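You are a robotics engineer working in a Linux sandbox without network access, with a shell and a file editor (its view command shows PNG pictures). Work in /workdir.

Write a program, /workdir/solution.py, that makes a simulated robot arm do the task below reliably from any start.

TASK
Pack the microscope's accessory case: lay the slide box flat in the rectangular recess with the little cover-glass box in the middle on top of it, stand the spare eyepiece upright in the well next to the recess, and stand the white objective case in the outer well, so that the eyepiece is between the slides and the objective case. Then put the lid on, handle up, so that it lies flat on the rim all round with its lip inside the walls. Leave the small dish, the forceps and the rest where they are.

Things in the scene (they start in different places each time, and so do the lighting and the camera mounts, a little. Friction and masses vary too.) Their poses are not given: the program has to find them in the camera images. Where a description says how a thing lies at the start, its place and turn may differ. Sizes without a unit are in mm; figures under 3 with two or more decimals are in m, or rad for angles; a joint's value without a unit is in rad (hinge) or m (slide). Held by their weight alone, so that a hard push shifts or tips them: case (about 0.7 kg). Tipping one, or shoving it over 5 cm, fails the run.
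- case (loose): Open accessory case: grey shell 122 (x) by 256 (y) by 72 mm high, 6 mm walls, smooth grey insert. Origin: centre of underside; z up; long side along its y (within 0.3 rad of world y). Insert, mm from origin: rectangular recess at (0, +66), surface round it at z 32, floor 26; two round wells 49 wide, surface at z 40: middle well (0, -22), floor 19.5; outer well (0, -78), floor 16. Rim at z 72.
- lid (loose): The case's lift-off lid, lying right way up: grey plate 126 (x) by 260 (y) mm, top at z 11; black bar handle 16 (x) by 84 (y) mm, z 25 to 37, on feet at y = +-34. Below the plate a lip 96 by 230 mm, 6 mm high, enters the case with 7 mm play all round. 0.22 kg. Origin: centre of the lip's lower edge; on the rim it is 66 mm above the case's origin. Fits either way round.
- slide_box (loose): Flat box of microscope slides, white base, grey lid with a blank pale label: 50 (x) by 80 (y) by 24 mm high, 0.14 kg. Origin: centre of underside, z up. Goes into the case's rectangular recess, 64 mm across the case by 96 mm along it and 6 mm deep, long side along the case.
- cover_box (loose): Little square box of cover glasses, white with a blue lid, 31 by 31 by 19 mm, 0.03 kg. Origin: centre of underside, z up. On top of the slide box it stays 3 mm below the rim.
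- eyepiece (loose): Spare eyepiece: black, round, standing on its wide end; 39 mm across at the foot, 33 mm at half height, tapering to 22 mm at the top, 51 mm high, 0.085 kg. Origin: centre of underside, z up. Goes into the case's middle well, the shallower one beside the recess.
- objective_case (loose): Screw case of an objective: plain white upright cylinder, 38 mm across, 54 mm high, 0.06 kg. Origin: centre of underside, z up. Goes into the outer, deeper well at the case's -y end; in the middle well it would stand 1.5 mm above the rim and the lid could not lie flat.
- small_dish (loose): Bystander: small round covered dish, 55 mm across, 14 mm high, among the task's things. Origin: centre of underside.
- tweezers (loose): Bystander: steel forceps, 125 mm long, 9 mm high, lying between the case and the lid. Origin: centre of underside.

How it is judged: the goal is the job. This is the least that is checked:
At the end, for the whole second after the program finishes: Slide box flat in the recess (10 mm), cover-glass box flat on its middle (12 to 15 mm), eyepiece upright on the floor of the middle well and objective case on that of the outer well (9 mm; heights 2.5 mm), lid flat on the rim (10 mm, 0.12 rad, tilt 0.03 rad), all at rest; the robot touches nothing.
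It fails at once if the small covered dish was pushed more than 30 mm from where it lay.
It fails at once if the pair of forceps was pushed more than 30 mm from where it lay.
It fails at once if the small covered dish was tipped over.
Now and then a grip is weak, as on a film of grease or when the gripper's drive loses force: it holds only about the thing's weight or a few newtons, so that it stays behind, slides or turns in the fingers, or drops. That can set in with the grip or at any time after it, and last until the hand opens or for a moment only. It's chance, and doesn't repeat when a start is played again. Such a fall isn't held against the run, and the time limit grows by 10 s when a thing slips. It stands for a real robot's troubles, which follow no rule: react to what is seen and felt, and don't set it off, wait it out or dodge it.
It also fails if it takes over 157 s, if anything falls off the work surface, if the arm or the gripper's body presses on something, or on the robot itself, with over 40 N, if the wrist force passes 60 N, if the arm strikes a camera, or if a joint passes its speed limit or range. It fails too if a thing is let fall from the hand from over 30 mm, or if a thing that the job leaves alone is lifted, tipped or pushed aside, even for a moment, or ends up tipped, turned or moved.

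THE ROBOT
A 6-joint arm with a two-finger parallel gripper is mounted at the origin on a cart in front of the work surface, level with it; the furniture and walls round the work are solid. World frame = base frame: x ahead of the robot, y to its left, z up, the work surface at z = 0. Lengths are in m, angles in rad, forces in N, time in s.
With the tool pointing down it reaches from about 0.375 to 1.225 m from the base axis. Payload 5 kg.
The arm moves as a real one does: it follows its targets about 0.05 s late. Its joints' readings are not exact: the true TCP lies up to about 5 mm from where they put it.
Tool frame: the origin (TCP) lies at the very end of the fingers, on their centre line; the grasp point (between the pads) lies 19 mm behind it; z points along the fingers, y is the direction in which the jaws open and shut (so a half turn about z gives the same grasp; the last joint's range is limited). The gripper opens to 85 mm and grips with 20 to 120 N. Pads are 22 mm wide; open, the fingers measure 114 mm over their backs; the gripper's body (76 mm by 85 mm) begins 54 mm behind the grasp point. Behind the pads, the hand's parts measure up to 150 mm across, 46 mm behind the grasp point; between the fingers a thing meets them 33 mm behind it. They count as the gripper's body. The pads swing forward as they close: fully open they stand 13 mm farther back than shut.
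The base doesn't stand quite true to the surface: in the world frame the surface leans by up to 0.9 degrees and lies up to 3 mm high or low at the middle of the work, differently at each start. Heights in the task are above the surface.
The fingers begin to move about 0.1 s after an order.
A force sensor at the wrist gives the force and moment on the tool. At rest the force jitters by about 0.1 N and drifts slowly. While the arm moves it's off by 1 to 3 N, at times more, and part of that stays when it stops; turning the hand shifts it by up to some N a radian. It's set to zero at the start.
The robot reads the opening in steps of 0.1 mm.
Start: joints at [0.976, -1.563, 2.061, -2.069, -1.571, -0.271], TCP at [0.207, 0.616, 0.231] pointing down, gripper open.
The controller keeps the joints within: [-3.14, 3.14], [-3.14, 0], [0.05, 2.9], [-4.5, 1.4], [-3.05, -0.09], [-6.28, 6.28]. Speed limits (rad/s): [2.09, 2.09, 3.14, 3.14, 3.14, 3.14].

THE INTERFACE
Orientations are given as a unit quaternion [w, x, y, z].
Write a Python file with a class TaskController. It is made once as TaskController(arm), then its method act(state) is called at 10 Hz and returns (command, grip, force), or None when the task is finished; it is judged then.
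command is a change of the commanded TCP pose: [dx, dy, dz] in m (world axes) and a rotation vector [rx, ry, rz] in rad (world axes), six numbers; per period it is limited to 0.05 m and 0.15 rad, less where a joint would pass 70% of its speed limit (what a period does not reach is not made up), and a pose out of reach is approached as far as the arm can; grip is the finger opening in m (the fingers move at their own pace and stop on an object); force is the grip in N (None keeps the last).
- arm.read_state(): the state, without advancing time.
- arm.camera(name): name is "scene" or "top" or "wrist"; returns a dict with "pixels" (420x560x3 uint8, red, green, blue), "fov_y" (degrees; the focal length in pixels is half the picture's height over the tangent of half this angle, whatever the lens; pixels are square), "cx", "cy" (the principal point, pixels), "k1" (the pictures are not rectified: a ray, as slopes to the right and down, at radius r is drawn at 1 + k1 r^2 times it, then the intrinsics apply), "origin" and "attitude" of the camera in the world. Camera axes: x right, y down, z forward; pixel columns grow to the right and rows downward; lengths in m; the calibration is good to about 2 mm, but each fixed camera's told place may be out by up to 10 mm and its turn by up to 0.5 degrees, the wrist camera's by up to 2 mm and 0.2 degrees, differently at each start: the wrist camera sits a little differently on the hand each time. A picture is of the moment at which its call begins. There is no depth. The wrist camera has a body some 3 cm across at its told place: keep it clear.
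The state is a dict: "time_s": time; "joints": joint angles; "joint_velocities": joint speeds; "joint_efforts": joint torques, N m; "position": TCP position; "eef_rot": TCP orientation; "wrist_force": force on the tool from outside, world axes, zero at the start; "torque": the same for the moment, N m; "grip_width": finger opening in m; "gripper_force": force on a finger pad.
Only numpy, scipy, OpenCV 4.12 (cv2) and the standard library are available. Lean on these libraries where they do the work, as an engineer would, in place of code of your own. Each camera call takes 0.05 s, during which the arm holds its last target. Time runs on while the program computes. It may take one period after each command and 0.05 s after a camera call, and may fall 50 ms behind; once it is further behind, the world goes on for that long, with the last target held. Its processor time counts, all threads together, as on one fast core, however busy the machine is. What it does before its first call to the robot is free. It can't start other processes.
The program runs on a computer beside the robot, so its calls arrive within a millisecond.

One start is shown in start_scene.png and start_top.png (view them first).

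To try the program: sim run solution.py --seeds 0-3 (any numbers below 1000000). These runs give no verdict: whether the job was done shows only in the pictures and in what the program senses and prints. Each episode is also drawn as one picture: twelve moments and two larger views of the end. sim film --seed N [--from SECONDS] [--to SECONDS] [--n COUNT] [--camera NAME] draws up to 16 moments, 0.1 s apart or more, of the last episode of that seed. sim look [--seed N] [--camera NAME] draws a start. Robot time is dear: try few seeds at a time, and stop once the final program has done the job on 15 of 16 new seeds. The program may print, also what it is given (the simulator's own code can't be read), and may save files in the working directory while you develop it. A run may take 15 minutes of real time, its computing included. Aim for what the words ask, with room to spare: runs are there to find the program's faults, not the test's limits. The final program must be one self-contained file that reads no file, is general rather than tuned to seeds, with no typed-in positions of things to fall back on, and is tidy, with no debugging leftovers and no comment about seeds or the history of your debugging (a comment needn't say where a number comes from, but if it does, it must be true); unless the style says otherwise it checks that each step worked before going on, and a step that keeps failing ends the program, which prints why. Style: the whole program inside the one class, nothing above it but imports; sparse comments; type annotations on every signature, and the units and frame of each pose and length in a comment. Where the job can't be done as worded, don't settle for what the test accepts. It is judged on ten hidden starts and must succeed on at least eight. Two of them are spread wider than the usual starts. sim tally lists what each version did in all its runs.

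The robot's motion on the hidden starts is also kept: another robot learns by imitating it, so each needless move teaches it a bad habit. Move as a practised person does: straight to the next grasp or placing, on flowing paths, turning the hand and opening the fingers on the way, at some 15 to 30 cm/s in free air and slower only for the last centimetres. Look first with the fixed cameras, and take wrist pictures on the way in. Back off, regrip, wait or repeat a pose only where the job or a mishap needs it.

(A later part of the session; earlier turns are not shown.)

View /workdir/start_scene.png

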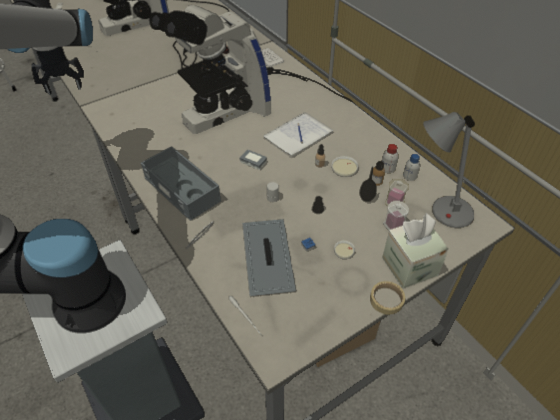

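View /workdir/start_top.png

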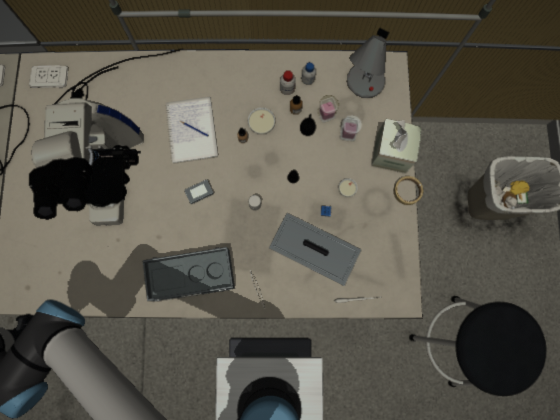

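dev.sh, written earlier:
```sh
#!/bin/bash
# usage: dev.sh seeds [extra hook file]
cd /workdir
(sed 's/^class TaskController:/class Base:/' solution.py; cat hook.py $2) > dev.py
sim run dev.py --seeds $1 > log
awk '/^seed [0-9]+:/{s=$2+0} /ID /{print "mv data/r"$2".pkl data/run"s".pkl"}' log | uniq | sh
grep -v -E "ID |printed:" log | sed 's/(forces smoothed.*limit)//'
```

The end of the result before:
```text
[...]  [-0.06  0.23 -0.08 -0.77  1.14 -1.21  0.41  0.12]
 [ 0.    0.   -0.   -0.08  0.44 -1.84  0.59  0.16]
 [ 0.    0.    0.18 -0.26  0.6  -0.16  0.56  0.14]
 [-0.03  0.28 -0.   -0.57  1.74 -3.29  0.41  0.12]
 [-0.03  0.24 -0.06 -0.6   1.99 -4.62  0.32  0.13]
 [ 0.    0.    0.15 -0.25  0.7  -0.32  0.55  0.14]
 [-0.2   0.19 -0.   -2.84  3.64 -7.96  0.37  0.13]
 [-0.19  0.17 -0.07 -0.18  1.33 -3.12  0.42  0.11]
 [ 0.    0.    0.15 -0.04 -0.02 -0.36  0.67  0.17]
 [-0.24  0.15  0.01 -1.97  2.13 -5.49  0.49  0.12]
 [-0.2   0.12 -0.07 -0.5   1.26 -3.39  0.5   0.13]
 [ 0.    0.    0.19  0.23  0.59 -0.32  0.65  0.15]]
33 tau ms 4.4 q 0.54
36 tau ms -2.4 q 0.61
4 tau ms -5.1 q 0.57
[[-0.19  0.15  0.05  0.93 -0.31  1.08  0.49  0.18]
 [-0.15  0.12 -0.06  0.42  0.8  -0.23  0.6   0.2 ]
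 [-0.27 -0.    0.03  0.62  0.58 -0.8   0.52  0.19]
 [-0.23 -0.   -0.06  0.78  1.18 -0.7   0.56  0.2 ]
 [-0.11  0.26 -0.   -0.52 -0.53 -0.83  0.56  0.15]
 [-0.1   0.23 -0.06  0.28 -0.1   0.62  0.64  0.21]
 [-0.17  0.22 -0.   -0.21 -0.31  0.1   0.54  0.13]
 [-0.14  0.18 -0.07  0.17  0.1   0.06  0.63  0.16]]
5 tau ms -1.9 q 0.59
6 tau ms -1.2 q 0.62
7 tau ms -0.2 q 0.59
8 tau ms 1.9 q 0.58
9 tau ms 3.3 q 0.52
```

```bash
cd /workdir; python3 - <<'E'
from ed import *
fn('travel','''
    def travel(self, goal: np.ndarray, height: float, look: Callable[[SimpleNamespace, bool], np.ndarray] | None = None,
               load: str | None = None) -> Generator[np.ndarray, None, bool]:
        """Moves to a stance that two wrist pictures correct on the way in; true if it bumps into something."""
        stances = self.timed(self.route(goal, height), self.CREEP if load else 0)
        offset = np.linalg.norm(stances[:, :2] - goal[:2], axis=1)
        sinking = np.diff(stances[:, 2], prepend=self.stance[2]) < 0
        second = min(int(np.argmax((offset < 0.004) & sinking & (stances[:, 2] < height - 0.012))) + 1, len(stances) - 1)
        first = int(np.clip(np.argmax(offset < 0.05) + 2, second - 4, second - 2))
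        wanted, shift, start = np.zeros(5), np.zeros(5), self.stance
        for i, stance in enumerate(stances):
            if load:
                self.feel(load)
            if i > second and self.pushed() > 8:
                return True
            if look and i in (first, second):
                wanted = look(self.wrist_view(), i == second) - goal
            while i >= second and np.linalg.norm((wanted - shift)[:3]) > 0.008:
                shift += (wanted - shift) * 0.4
                yield self.step((stances[i - 1] if i else start) + shift)
            shift += (wanted - shift) * max(0.55, 1 / (len(stances) - i))
            yield self.step(stance + shift)
        return False
''')
rep("""            speed = np.minimum(speed, (exit_speed or 0.03) + 4 * left)
""","""            aside = np.linalg.norm(path[1:, :2] - path[-1, :2], axis=1)
            speed = np.minimum(speed, np.minimum((exit_speed or 0.03) + 4 * left, 0.13 + 1.5 * aside))
""")
rep("""        view.hand = self.tool_pose(state)
""","""        view.hand = self.tool_pose(state)
        lag = self.stance - self.stance_of(view.hand, self.stance[3])
        view.trust = 1 / (1 + (np.linalg.norm(lag[:2]) / 0.02) ** 2 + (lag[3] / 0.12) ** 2)  # a moving hand blurs
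""")
rep("pixels=shot[\"pixels\"], slopes","pixels=shot[\"pixels\"], trust=1.0, slopes")
rep("weights.append(weight)","weights.append(weight * view.trust)")
rep("[2] + 0.004:","[2] + 0.007:")
rep("CARRY, CRUISE = 0.11, 0.13","CARRY, CRUISE = 0.11, 0.135")
rep("CREEP = 0.006","CREEP = 0.007")
save()
E
cat > drop.py <<'E'

_Hook=TaskController
class TaskController(_Hook):
    PLAN=PLAN_
    def __init__(s,arm):
        super().__init__(arm);s.plan=dict(s.PLAN);s.forced=0;s.cur=None
    def feel(s,name):
        if name in s.plan and s.state['position'][2]>0.09:
            d=np.linalg.norm(s.seat(name)[:2,3]-s.state['position'][:2]);d0=np.linalg.norm(s.seat(name)[:2,3]-s.fixes[name][:2])
            f=s.plan[name]
            if d<(f*d0 if f>0 else -f): del s.plan[name];s.forced=3;s.cur=name
        if s.forced==1: s.forced=0;raise s.Mishap('forced drop')
        super().feel(name)
    def act(s,st):
        r=super().act(st)
        if r is not None and s.forced>1:
            s.forced-=1;return r[0],s.gripped+0.004,r[2]
        return r
E
sed 's/PLAN_/{"slide box":.8,"cover box":.7,"eyepiece":.7,"objective case":.7,"lid":.85}/' drop.py > d1.py; ./dev.sh 6 d1.py
```

```text
seed 6: ran (61.48 s, 4.88 s of it while the program computed)
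  peaks : {'wrist_N': 6.76, 'joint_speed': 0.55}
    6.6 s, slide box: forced drop
    15.6 s, slide box: it cannot be found
    24.4 s, slide box: it cannot be found
    33.2 s, slide box: it cannot be found
    42.0 s, slide box: it cannot be found
    50.8 s, slide box: it cannot be found
    59.8 s, slide box: it cannot be found
    Stopped: the slide box is not in place after 7 tries
seed 6 drawn, picture: /workdir/pics/film_59_6.png
1 run
```

```bash
cd /workdir; python3 rep.py 6 6 16
```

View /workdir/o.png

```text
6.84 identify     slide box      n1 q0.43 at [630.   2.   1.] d [-0.1 -0.1  0.8] r [-0.    -0.    -0.041]
8.99 identify     slide box      n1 q0.28 at [376.  152.5  34.6] d [-2.   0.8  1.4] r [-0.006  0.026  0.005]
8.99 identify     slide box      n1 q0.22 at [600.9 226.6   0.2] d [ 0.4 -0.6 -0. ] r [ 0.    0.   -0.01]
8.99 identify     slide box      n1 q0.30 at [641.4  58.    0.2] d [ 0.9 -0.5 -0.1] r [-0.    -0.     0.039]
12.98 identify     slide box      n1 q0.33 at [491.5 377.7  35.1] d [0.9 1.1 1.9] r [ 0.007  0.013 -0.043]
12.98 identify     slide box      n1 q0.23 at [477.  215.4  31.7] d [ 1.  -1.4 -1.5] r [-0.005 -0.029 -0.006]
12.98 identify     slide box      n1 q0.29 at [492.8 256.4  32.8] d [-0.2 -0.5 -0.4] r [-0.023  0.041  0.046]
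15.55 identify     slide box      n1 q0.31 at [491.6 376.6  34.7] d [1.  0.1 1.5] r [ 0.007  0.014 -0.043]
15.55 identify     slide box      n1 q0.29 at [492.6 256.7  33. ] d [-0.3 -0.2 -0.2] r [-0.011  0.041  0.057]
15.55 identify     slide box      n1 q0.25 at [468.8 198.3  35.3] d [-1.2 -2.7  2.1] r [-0.012 -0.039  0.018]
15.97 identify     slide box      n1 q0.00 at [638.2   8.6   0.3] d [0. 0. 0.] r [0. 0. 0.]
```

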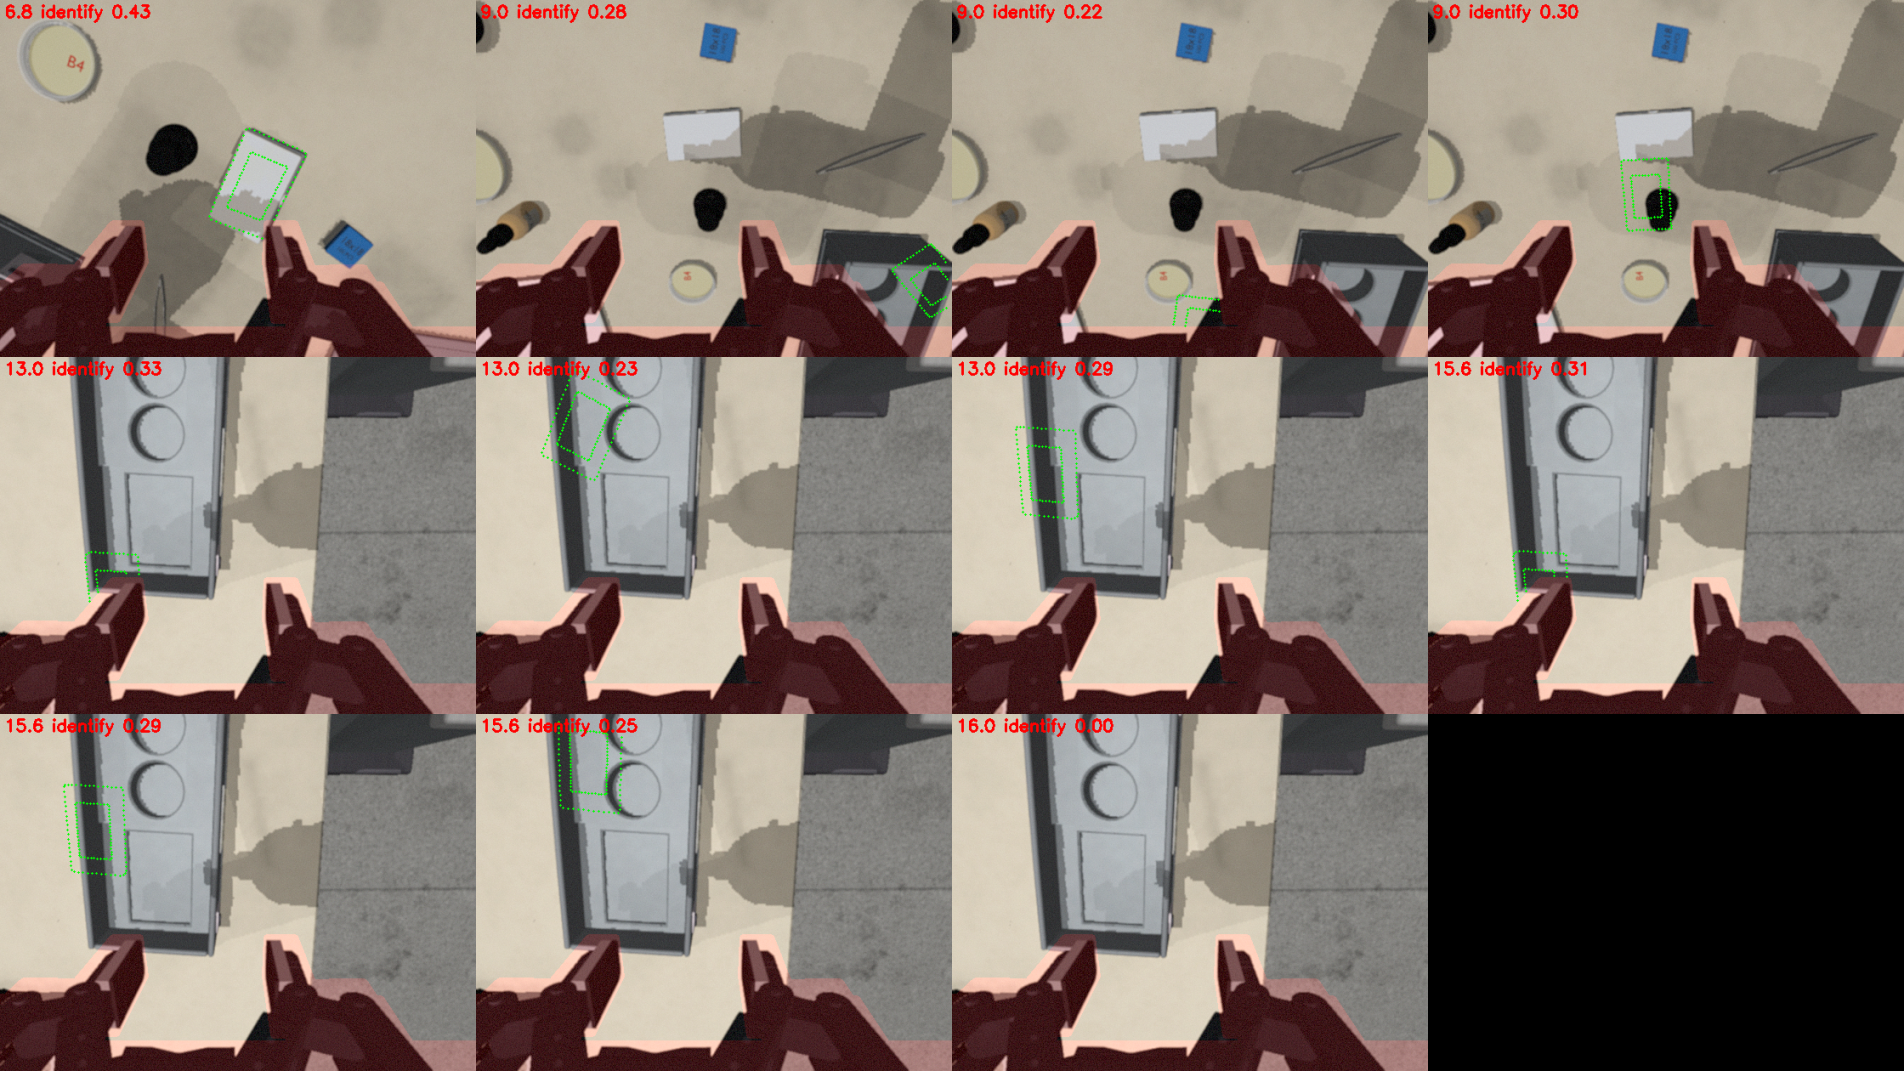

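```bash
cd /workdir; python3 - <<'E'
from ed import *
import ed,re
ed.s=re.sub(r'    # A round thing on its side.*?\n    LYING.*?\n','''    # The other ways a thing can come to rest, as rotation vectors from upright.
    RESTS = {"slide box": [(np.pi, 0, 0), (np.pi / 2, 0, 0), (0, np.pi / 2, 0)], "cover box": [(np.pi, 0, 0), (np.pi / 2, 0, 0)],
             "eyepiece": [(0, 1.72, 0)], "objective case": [(0, np.pi / 2, 0)], "lid": []}
''',ed.s)
rep("TRIES = 7","TRIES = 8")
rep('''"objective case": [("tint", (34,), (76,), 1), ("light", (34,), (76,), 1)]}''','''"objective case": [("light", (34,), (76,), 1)]}''')
rep("# Blobs that may give away a dropped thing, wherever it lies.","# The blob that gives a dropped thing away, even inside the case.")
ed.s=re.sub(r'    BLOBS = .*?\)\]\}\n','''    BLOBS = {"lid": ("light", (14, 80), (40, 110), -1), "slide box": ("light", (28, 48), (48, 78), 1),
             "cover box": ("tint", (26,), (56,), 1), "eyepiece": ("light", (28,), (66,), -1),
             "objective case": ("light", (34,), (76,), 1)}
''',ed.s,count=1,flags=re.S)
fn('pack','''
    def pack(self, name: str, lost: bool = False) -> Iterator[np.ndarray]:
        for _ in range(self.TRIES):
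            if lost:
                yield from self.find(name)
                if self.in_place(name):
                    return
            lost = True
            try:
                yield from self.fetch(name)
                if abs(self.upright_pitch()) < 0.45 and abs(self.stance[4]) < 0.5:
                    yield from self.deliver(name)
                    return
                yield from self.turn_over(name)
            except self.Mishap as why:
                print(f"{self.state['time_s']:.1f} s, {name}: {why}")
                self.disturbed |= name != self.JOB[0] and self.over("case", self.poses[name][:3, 3], 0.02)
                yield from self.release()
        yield from self.rise(self.ground(self.stance) + self.CRUISE, 0)
        raise self.Mishap(f"the {name} is not in place after {self.TRIES} tries")
''')
rep("""        self.opening = 0.052 if self.lies(name) else self.GRIPS[name][2]
""","""        width = self.GRIPS[name][1]
        self.opening = self.GRIPS[name][2]
        if self.fallen(name):
            width = np.ptp(self.bulk[name][:, int(name == "slide box" and abs(self.poses[name][2, 0]) > 0.7)])
            self.opening = min(width + 0.014, 0.085)
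""")
rep("yield from self.grip(name)","yield from self.grip(*((0.019, 0.041) if name == \"eyepiece\" else (width - 0.004, width + 0.004)))")
rep("def grip(self, name: str) -> Iterator[np.ndarray]:","def grip(self, narrowest: float, widest: float) -> Iterator[np.ndarray]:\n        self.narrowest = narrowest")
rep("""not -0.004 < self.gripped - self.GRIPS[name][1] < (0.019 if name == "eyepiece" else 0.004)""","not narrowest < self.gripped < widest")
rep("""< self.GRIPS[name][1] - 0.004:""","< self.narrowest:")
rep("self.gripped = 0.0","self.gripped = self.narrowest = 0.0")
rep("self.opening or self.gripped + 0.011","self.opening or min(self.gripped + 0.011, 0.085)")
fn('stand_up','''
    def turn_over(self, name: str) -> Iterator[np.ndarray]:
        """Sets a fallen thing on free bench, a quarter turn nearer to upright if the grasp is slanted."""
        pitch = self.upright_pitch() if abs(self.upright_pitch()) < 1.0 else -self.stance[4]
        spots = np.stack(np.meshgrid(np.arange(0.45, 0.73, 0.03), np.arange(-0.3, 0.22, 0.03)), -1).reshape(-1, 2)
        obstacles = self.obstacles(name, np.inf)
        options = []
        for spot in spots:
            distance = np.linalg.norm(obstacles[:, :2] - spot, axis=1)
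            price = 4 * np.linalg.norm(spot - self.stance[:2]) + 150 * max(0, 0.075 - distance.min())
            if distance.min() > 0.04:
                for yaw in np.pi / 2 + np.pi * np.arange(-2, 1):
                    stance = np.r_[spot, self.ground(spot) + 0.012, yaw, pitch]
                    slants = [np.r_[stance[:4], slant] for slant in ({pitch} if abs(self.upright_pitch()) < 1.0 else (-0.8, 0.8))]
                    options.append((price + 0.5 * abs(yaw - self.stance[3]), stance, slants, obstacles[distance < 0.2]))
        options.sort(key=lambda option: option[0])
        goal = min(options[:120], key=lambda o: o[0] + sum(self.crowding(slant, o[3]) for slant in o[2]))[1]
        goal[2] += self.ground(goal) - self.corners(name, self.hand_pose(goal) @ self.held)[:, 2].min()
        if not (yield from self.travel(goal + (0, 0, 0.004, 0, 0), self.ground(goal) + 0.17, load=name)):
            yield from self.touch_down(name, goal[2])
        yield from self.release()
''')
fn('find','''
    def find(self, name: str) -> Iterator[np.ndarray]:
        """Looks for a thing where it last was, then round about, then over the whole bench and in the case."""
        at = self.corners(name, self.poses[name]).mean(0)
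        yield from self.rise(max(self.ground(at) + (0.12 if name == "lid" else 0.095), at[2] + 0.03), 0)
        if self.identify(name, self.wrist_view(), [at], 0.65) or (yield from self.look_round(name, at)):
            return
        aside = np.array([0.3, -0.48 if self.stance[1] < 0 else 0.48, 0.24, self.packing_yaw(), 0])
        yield from self.travel(aside, aside[2])
        top = self.view(self.arm.camera("top"))
        top.origin = top.origin + self.top_error()
        for place in self.blobs(name, top)[:2] + [self.poses["case"][:3, 3]]:
            if (yield from self.look_round(name, place)):
                return
        raise self.Mishap(f"the {name} cannot be found")
''')
fn('overlook','''
    def look_round(self, name: str, place: np.ndarray) -> Generator[np.ndarray, None, bool]:
        """Searches a wrist picture taken from high above a world place."""
        stance = np.r_[np.clip(place[:2] + (0, 0.03), (0.38, -0.42), (0.76, 0.3)), self.ground(place) + 0.2, self.packing_yaw(), 0]
        yield from self.travel(stance, stance[2])
        yield self.step(self.stance)
        view = self.wrist_view()
        return self.identify(name, view, self.blobs(name, view), 0.5)
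''')
fn('lies','''
    def fallen(self, name: str) -> bool:
        return bool(self.poses[name][2, 2] < 0.7)

    def corners(self, name: str, pose: np.ndarray) -> np.ndarray:
        """World points that span the thing."""
        return self.apply(pose, np.vstack(self.solids[name]) if name == "eyepiece" else self.bulk[name])
''')
rep("self.lies(name)","self.fallen(name)")
a=ed.s.index("            middle = self.apply(pose, np.array([0, 0, self.LYING");b=ed.s.index("        else:\n            # Leaning")
ed.s=ed.s[:a]+'''            # Slanted towards its top end, so that the opposite slant turns it by a quarter.
            heights = self.corners(name, pose)[:, 2]
            middle = self.apply(pose, self.bulk[name].mean(0))
            toward = axis if axis[2] > -0.7 else pose[:3, 1]
            for turns in range(-2, 3):
                sides = (-1, 1) if axis[2] < -0.7 else ((-1) ** turns,)
                for slant, price in [(side * np.pi / 4, 1 + side) for side in sides] + [(0, 7)]:
                    height = max(middle[2] - 0.008, heights.max() - 0.035, heights.min() + (0.012 if slant else 0.006))
                    options.append((price, np.r_[middle[:2], height, np.arctan2(toward[1], toward[0]) + turns * np.pi, slant]))
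'''+ed.s[b:]
fn('expected','''
    def top_error(self) -> np.ndarray:
        """World shift from where the top camera saw things to where the wrist camera found them."""
        return sum(((self.fixes[name] - self.rough[name]) / len(self.fixes) for name in self.fixes), np.zeros(3))

    def expected(self, name: str) -> np.ndarray:
        pose = self.poses[name].copy()
        if name not in self.fixes and name not in self.moved:
            pose[:3, 3] = self.rough[name] + self.top_error()
            pose[2, 3] = self.ground(pose[:3, 3])
        return pose
''')
fn('blobs','''
    def blobs(self, name: str, view: SimpleNamespace) -> list[np.ndarray]:
        """World places where a view shows something new on the bench, or the thing's own blob anywhere."""
        grid = self.bench + (0, 0, self.ground(self.stance) + 0.025)
        unseen = np.pad(view.blind[1:-1, 1:-1], 1, constant_values=1)
        col, row = self.pixel(view, grid)
        seen = unseen[row, col] == 0
        furniture = np.zeros_like(unseen)
        for other in self.poses.keys() - {name}:
            large = other in ("case", "lid", "slide box")
            self.cover(view, furniture if large else unseen, self.expected(other), [self.bulk[other]])
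        bare = seen & (furniture[row, col] == 0)
        cues = {cue: values * seen for cue, values in self.cues(view, grid, bare if bare.any() else seen).items()}
        known = np.uint8(unseen[row, col] > 0)
        cells = ((self.clutter + self.top_error() * (not hasattr(view, "hand")) * 0 - self.bench[0, 0]) / 0.003).round().astype(int)
        known[cells[:, 1].clip(0, len(known) - 1), cells[:, 0].clip(0, known.shape[1] - 1)] = 1
        free = (cv2.dilate(known, np.ones((5, 5))) == 0) & self.work_area
        cues["new"] = np.float32(cues["grey"] * (bare & free))
        places = []
        for term, least in ((("new", (30,), (130,), 1), 0.35), (self.BLOBS[name], 0.12))[name == "lid":]:
            score = self.match([term], cues, np.arange(0, np.pi, np.pi / 12) if len(term[1]) > 1 else [0]).max(0) * free
            for _ in range(2):
                if score.max() > least:
                    peak = grid.reshape(-1, 3)[score.argmax()]
                    near = np.linalg.norm(grid - peak, axis=-1) < 0.055
                    place = grid[near & (score > 0.7 * score.max())].mean(0)
                    places += [place] * all(np.linalg.norm(place - other) > 0.02 for other in places)
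                    score[near] = 0
        return places
''')
rep(""" + self.top_error() * (not hasattr(view, "hand")) * 0 - self.bench""",""" + self.top_error() - self.bench""")
fn('identify','''
    def identify(self, name: str, view: SimpleNamespace, places: list[np.ndarray], least: float) -> bool:
        """Tries every way the thing can rest at each of the world places, and keeps the best fit."""
        best, centre = least, self.bulk[name].mean(0)
        for place in places:
            floor, rock = self.ground(place), 0.1 if self.over("case", place, 0.13 if name == "lid" else 0.03) else 0.005
            if self.over("case", place):
                floor += 0.066 if name == "lid" else 0.034
            elif name != "lid" and self.over("lid", place):
                floor += 0.011
            for rest in [(0, 0, 0)] + self.RESTS[name]:
                spins = any(rest) or name not in self.ROUND
                span = 2 * np.pi if 0 < max(rest) < 2 else np.pi / 2 if name == "cover box" else np.pi
                pose = self.frame(place, rest) @ self.frame(-centre)
                pose[2, 3] += floor - self.corners(name, pose)[:, 2].min()
                turns = np.arange(0, span, 0.04 if name == "lid" else 0.16) if spins else [0]
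                pose = self.search(name, pose, view, (0.024, 0.024), turns, pivot=place)
                slack = (0.01, 0.01, 0.002 + 0.1 * rock, rock, rock, 0.1 * spins)
                pose, quality = self.fit(name, pose, [view], slack, spans=(6, 5, 4, 3, 2, 2))
                quality *= (0.85 if any(rest) else 1) * (len(self.outline(name, pose, view)[0]) > 30)
                if name == "cover box" and not self.blue_agrees(pose, view):
                    quality /= 2
                if quality > best:
                    best, self.poses[name] = quality, pose
                    self.moved.add(name)
                if best > 0.72:
                    return True
        return best > least

    def blue_agrees(self, pose: np.ndarray, view: SimpleNamespace) -> bool:
        """Whether the cover box's upper face is blue just where the pose puts its lid."""
        points = self.apply(pose, np.array([[0, 0, 0.0165], [0, 0, 0.004]]))
        points[:, 2] = self.corners("cover box", pose)[:, 2].max()
        col, row = self.pixel(view, points)
        red, _, blue = cv2.blur(view.pixels, (3, 3))[row, col].T + 8.0
        return bool(np.all((blue > 1.35 * red) == (pose[2, 2] > -0.7, pose[2, 2] > 0.7)))
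''')
rep("""        solids = self.solids[name]
        facing = (view.origin - pose[:3, 3]) @ pose[:3, 2] > 0.06
        parts = [self.apply(pose, part) for part in solids + (self.marks.get(name, []) if facing else [])]
""","""        solids, marks = self.solids[name], self.marks.get(name, [])
        if name in ("slide box", "cover box") and pose[2, 2] < 0.5:
            solids, marks = [self.bulk[name]], solids if pose[2, 2] > -0.7 else []
        elif (view.origin - pose[:3, 3]) @ pose[:3, 2] < 0.06:
            marks = []
        parts = [self.apply(pose, part) for part in solids + marks]
""")
rep("""        self.speed = 0.0
        return self.step(np.r_[self.stance[:2], max""","""        self.speed = 0.0
        return self.step(np.r_[self.stance[:2], max""")
save()
E
./dev.sh 6 d1.py;  python3 rep.py 6 6 45 | grep -v track
```

View /workdir/o.png

```text
seed 6: ran (6.63 s, 0.33 s of it while the program computed)
  peaks : {'wrist_N': 6.75, 'joint_speed': 0.28}
    Traceback (most recent call last):
      File "/workdir/dev.py", line 885, in act
        try: r=super().act(st)
               ~~~~~~~~~~~^^^^
      File "/workdir/dev.py", line 105, in act
        command = next(self.steps, None)
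      File "/workdir/dev.py", line 120, in work
        yield from self.pack(name)
      File "/workdir/dev.py", line 136, in pack
        yield from self.deliver(name)
      File "/workdir/dev.py", line 181, in deliver
        if not (yield from self.travel(self.seat_stance(name) + above, height, look, name)):
                ^^^^^^^^^^^^^^^^^^^^^^^^^^^^^^^^^^^^^^^^^^^^^^^^^^^^^^^^^^^^^^^^^^^^^^^^^^
      File "/workdir/dev.py", line 395, in travel
        self.feel(load)
        ~~~~~~~~~^^^^^^
      File "/workdir/dev.py", line 906, in feel
        super().feel(name)
        ~~~~~~~~~~~~^^^^^^
      File "/workdir/dev.py", line 447, in feel
        if self.state["grip_width"] < self.narrowest:
           ^^^^^^^^^^^^^^^^^^^^^^^^^^^^^^^^^^^^^^^^^
    TypeError: '<' not supported between instances of 'float' and 'tuple'
seed 6 drawn, picture: /workdir/pics/film_60_6.png
1 run
```

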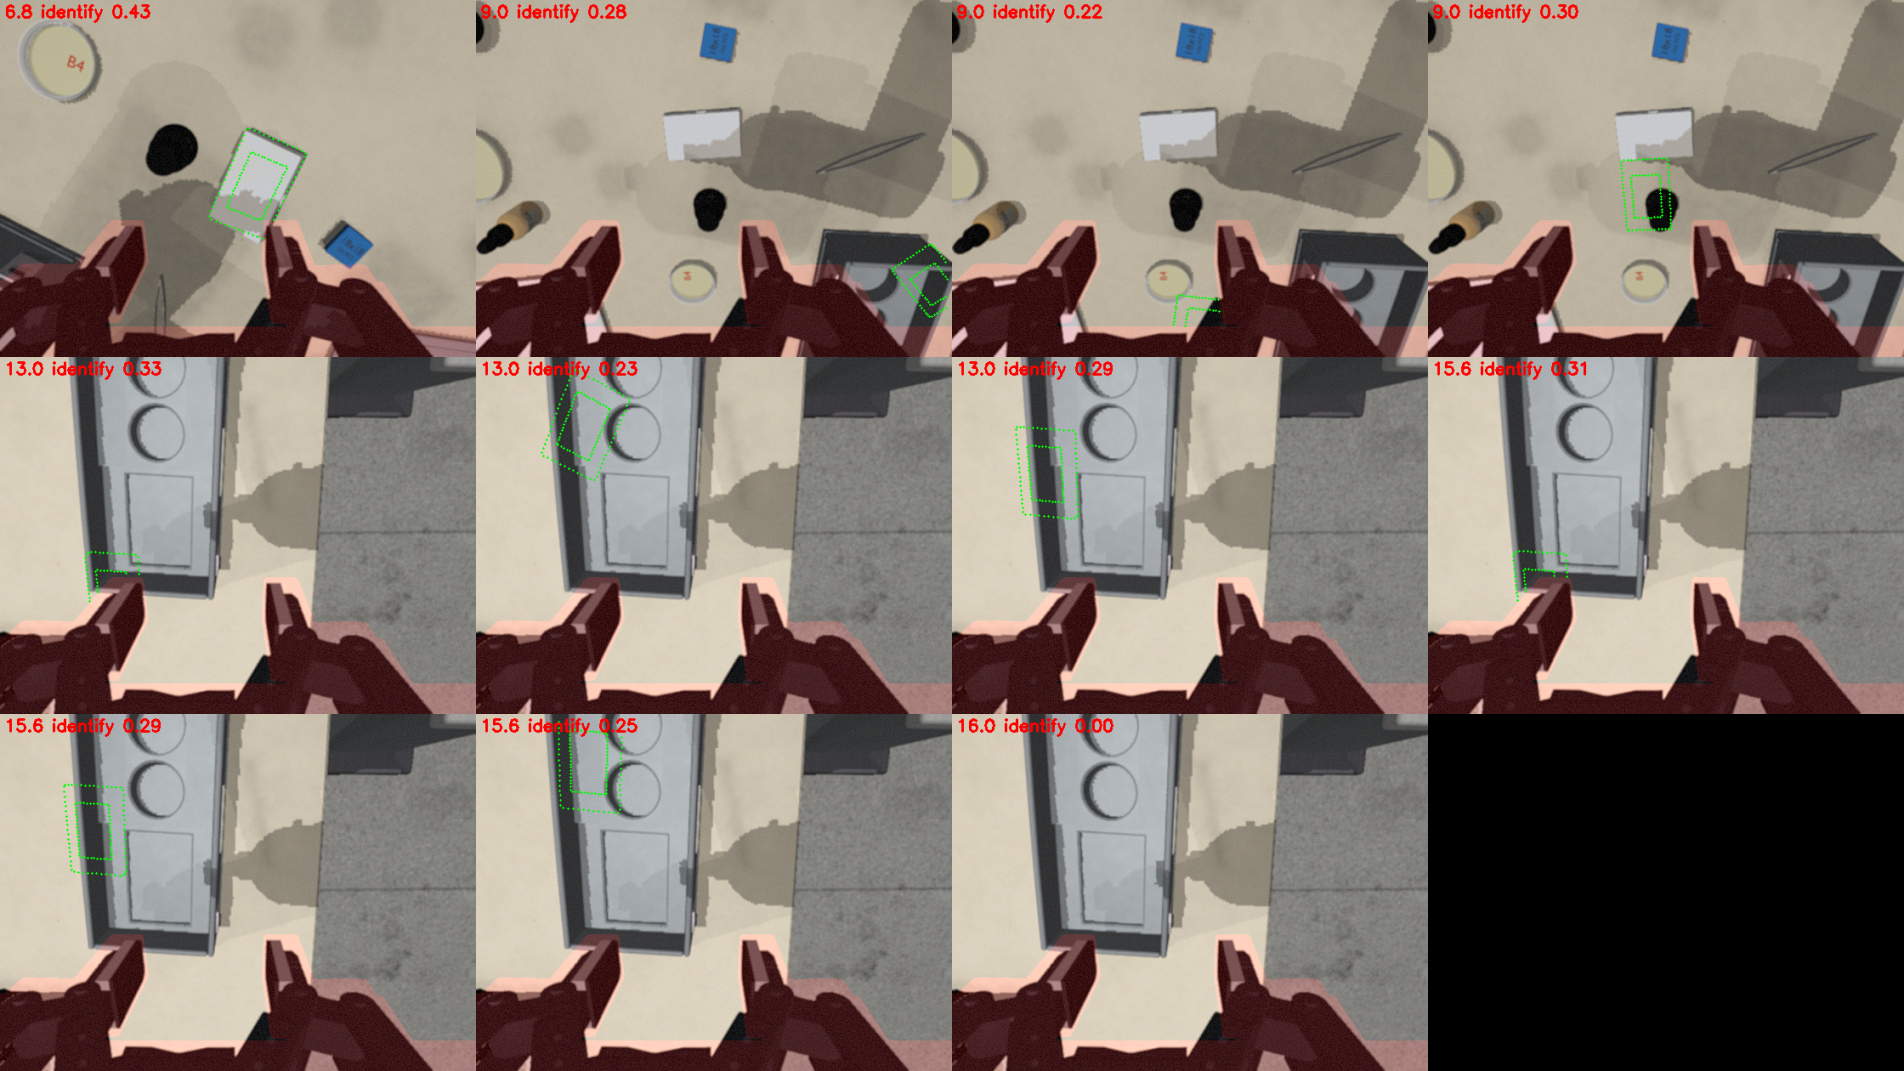

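```bash
cd /workdir; grep -n narrowest solution.py; sed -i 's/self.gripped = self.narrowest = 0.0, np.inf/self.gripped = 0.0, np.inf/' solution.py
./dev.sh 6 d1.py;  python3 rep.py 6 6 45 | grep -v track
```

View /workdir/o.png

```text
97:        self.speed = self.opening = self.gripped = self.narrowest = 0.0
429:    def grip(self, narrowest: float, widest: float) -> Iterator[np.ndarray]:
430:        self.narrowest = narrowest
432:            self.opening, self.gripped = self.narrowest = 0.0, np.inf
438:            if not narrowest < self.gripped < widest:
447:        if self.state["grip_width"] < self.narrowest:
seed 6: ran (64.78 s, 10.47 s of it while the program computed)
  peaks : {'wrist_N': 18.08, 'joint_speed': 0.7}
    6.6 s, slide box: forced drop
    39.7 s, slide box: the fingers shut to 54 mm
    58.1 s, slide box: it is not seen in its place
    63.0 s, slide box: it is not where it was expected
    Stopped: the slide box is not in place after 8 tries
seed 6 drawn, picture: /workdir/pics/film_61_6.png
1 run
7.21 identify     slide box      n1 q0.48 at [630.   -8.8   0.2] d [ 0.8 -1.1 -0.1] r [-0.     0.     0.052]
7.21 identify     slide box      n1 q0.90 at [628.7  -9.9  22.8] d [-1.1 -0.2 -1.5] r [-0.     0.     0.053]
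7.82 locate       slide box      n1 q0.88 at [628.  -10.2  18.5] d [-0.7 -0.2 -4.2] r [-0.    -0.     0.007]
8.27 locate       slide box      n2 q0.90 at [628.9 -11.1  17.7] d [ 0.9 -0.9 -0.9] r [ 0.     0.    -0.004]
14.14 touch slide box early 0.5 width 49.8
14.94 identify     slide box      n1 q0.25 at [552.1 -16.1   0.1] d [ 1.   0.4 -0.2] r [ 0.    -0.001  0.046]
14.94 identify     slide box      n1 q0.41 at [533.2 -55.8  22.7] d [-1.2 -2.7 -1.6] r [-0.     0.    -0.018]
14.94 identify     slide box      n1 q0.85 at [543.7 -41.3  40.1] d [-0.4  0.6 -0.2] r [ 0.002  0.003 -0.037]
17.90 locate       slide box      n1 q0.65 at [543.1 -37.   38.8] d [ 0.9 -0.2 -1.3] r [ 0.     0.    -0.027]
18.35 locate       slide box      n2 q0.70 at [543.7 -36.8  37.5] d [ 0.6  0.2 -1.3] r [0.    0.    0.001]
23.90 identify     slide box      n1 q0.36 at [542.1 -26.6  -0.6] d [-0.   0.9 -0.8] r [-0.    -0.     0.022]
23.90 identify     slide box      n1 q0.71 at [542.4 -25.7  23.2] d [-0.9  1.7 -1.1] r [-0.     0.     0.039]
23.90 identify     slide box      n1 q0.32 at [545.4 -28.   40.5] d [-0.2  0.2  0.3] r [-0.    -0.     0.024]
23.90 identify     slide box      n1 q0.44 at [558.2 -27.4  25.4] d [-0.1 -0.5  0.1] r [ 0.    0.   -0.05]
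26.34 identify     slide box      n1 q0.55 at [543.2 -29.2  -0. ] d [ 0.5  0.4 -0.3] r [-0.    0.    0.04]
26.34 identify     slide box      n1 q0.89 at [543.2 -28.8  23.7] d [ 0.4  1.  -0.5] r [ 0.    -0.     0.038]
26.98 locate       slide box      n1 q0.77 at [544.  -27.7  21.2] d [ 0.8  1.  -2.5] r [-0.     0.    -0.001]
27.43 locate       slide box      n2 q0.70 at [544.5 -27.5  19. ] d [ 0.5  0.2 -2.2] r [-0.     0.     0.002]
32.82 touch slide box early 2.4 width 53.8
33.52 identify     slide box      n1 q0.21 at [533.2 -48.5   0.2] d [ 0.5 -0.2 -0. ] r [0.    0.    0.017]
33.52 identify     slide box      n1 q0.42 at [550.7  -3.6  24.1] d [ 0.3  0.4 -0.1] r [0.    0.    0.014]
33.52 identify     slide box      n1 q0.65 at [542.8 -21.   39.7] d [-0.2  0.5 -0.5] r [-0.     0.    -0.008]
33.52 identify     slide box      n1 q0.40 at [558.8 -22.7  25.4] d [-0.3 -0.2  0.1] r [-0.    -0.     0.016]
36.08 identify     slide box      n1 q0.39 at [543.1 -25.8  -0. ] d [ 0.1 -1.  -0.3] r [-0.     0.    -0.034]
36.08 identify     slide box      n1 q0.35 at [538.6 -11.8  24.2] d [ 1.1  0.2 -0.1] r [ 0.     0.    -0.028]
36.08 identify     slide box      n1 q0.81 at [544.9 -25.1  39.8] d [ 1.  -0.8 -0.5] r [0.    0.    0.023]
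36.08 identify     slide box      n1 q0.37 at [558.8 -12.9  25.3] d [-0.4  0.3  0. ] r [-0.    -0.     0.045]
36.08 identify     slide box      n1 q0.45 at [742.3 191.9   0.2] d [-1.9  0.4 -0.1] r [-0.    -0.     0.026]
36.08 identify     slide box      n1 q0.11 at [744.3 188.6  24.3] d [-0.7  0.5 -0. ] r [-0.     0.     0.002]
36.08 identify     slide box      n1 q0.08 at [752.5 190.5  40.3] d [-0.4  0.3  0. ] r [-0.    -0.     0.001]
36.08 identify     slide box      n1 q0.05 at [759.7 188.3  25.3] d [ 1.3 -1.5 -0. ] r [-0.    -0.    -0.005]
36.08 identify     slide box      n1 q0.24 at [645.2  58.6   0.2] d [ 0.2 -0.7 -0. ] r [ 0.    -0.    -0.001]
36.08 identify     slide box      n1 q0.21 at [650.3  63.6  24.3] d [ 0.2 -0.   0. ] r [-0.    -0.     0.004]
36.08 identify     slide box      n1 q0.37 at [645.   68.8  40.3] d [ 0.7  0.2 -0. ] r [ 0.    -0.    -0.024]
36.08 identify     slide box      n1 q0.33 at [645.5  75.1  25.3] d [1.6 0.  0. ] r [-0.    -0.    -0.013]
36.08 identify     slide box      n1 q0.21 at [601.7  84.    0.3] d [ 0.4 -0.9  0. ] r [ 0.    -0.    -0.003]
36.08 identify     slide box      n1 q0.21 at [622.2 102.9  24.4] d [1.2 1.8 0.2] r [ 0.     0.    -0.016]
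36.08 identify     slide box      n1 q0.31 at [603.9 113.   40.3] d [-0.3 -0.8  0.1] r [-0.     0.     0.004]
36.08 identify     slide box      n1 q0.29 at [610.7  98.6  25.4] d [1.9 1.9 0.2] r [-0.     0.    -0.009]
38.08 locate       slide box      n1 q0.77 at [543.6 -23.9  37.8] d [ 0.2  1.2 -2. ] r [-0.     0.    -0.001]
38.52 locate       slide box      n2 q0.54 at [543.7 -24.4  40.1] d [ 0.1 -0.5  2.3] r [-0.     0.    -0.017]
40.38 identify     slide box      n1 q0.19 at [541.  -51.4   0.3] d [0.2 0.6 0. ] r [-0.    -0.     0.002]
40.38 identify     slide box      n1 q0.38 at [552.6  -9.1  24.2] d [ 0.4  2.6 -0.1] r [0.    0.    0.002]
40.38 identify     slide box      n1 q0.76 at [544.8 -20.3  39.2] d [ 0.5  0.7 -1.1] r [-0.     0.001 -0.018]
40.38 identify     slide box      n1 q0.42 at [561.1 -23.2  25.2] d [ 0.4  0.2 -0.1] r [ 0.    -0.    -0.002]
42.99 identify     slide box      n1 q0.32 at [545.7 -24.    0.3] d [-0.8  0.  -0. ] r [-0.     0.    -0.019]
42.99 identify     slide box      n1 q0.37 at [545.8  -8.9  24.2] d [-0.8  0.4 -0. ] r [-0.     0.    -0.007]
42.99 identify     slide box      n1 q0.70 at [546.  -49.2  40. ] d [ 0.5  0.2 -0.3] r [0.001 0.    0.049]
42.99 identify     slide box      n1 q0.39 at [561.9 -10.4  25.3] d [-0.7  0.3  0. ] r [-0.     0.     0.022]
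42.99 identify     slide box      n1 q0.46 at [742.2 191.6   0.3] d [-2.1  2.   0. ] r [-0.    -0.     0.026]
42.99 identify     slide box      n1 q0.32 at [743.5 189.4  24.1] d [-1.7 -2.5 -0.2] r [-0.    0.    0.02]
42.99 identify     slide box      n1 q0.12 at [754.7 189.4  40.3] d [ 0.2 -0.2 -0. ] r [ 0.     0.    -0.001]
42.99 identify     slide box      n1 q0.09 at [757.2 183.2  25.3] d [-1.5  1.  -0. ] r [0.    0.    0.009]
42.99 identify     slide box      n1 q0.27 at [645.4  58.8   0.3] d [ 0.2 -0.7  0. ] r [ 0.    -0.     0.028]
42.99 identify     slide box      n1 q0.32 at [649.4  85.4  24.3] d [1.2 1.5 0.1] r [-0.    -0.     0.007]
42.99 identify     slide box      n1 q0.40 at [620.7  88.1  40.2] d [-1.6 -0.5 -0. ] r [ 0.     0.    -0.001]
42.99 identify     slide box      n1 q0.36 at [652.5  77.3  25.4] d [1.2 3.1 0.1] r [ 0.     0.    -0.007]
42.99 identify     slide box      n1 q0.23 at [620.6 112.9   0.2] d [-2.2 -0.1 -0.1] r [-0.   -0.   -0.01]
42.99 identify     slide box      n1 q0.34 at [623.1 105.   24.4] d [1.7 3.8 0.2] r [ 0.    -0.    -0.001]
42.99 identify     slide box      n1 q0.27 at [604.  122.3  40.4] d [-0.7 -0.2  0.1] r [-0.  0. -0.]
42.99 identify     slide box      n1 q0.31 at [603.3  93.6  25. ] d [ 0.6  1.  -0.2] r [ 0.    -0.     0.011]
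44.86 locate       slide box      n1 q0.73 at [546.5 -49.1  39.4] d [ 0.5  0.1 -0.6] r [ 0.   -0.    0.01]
```

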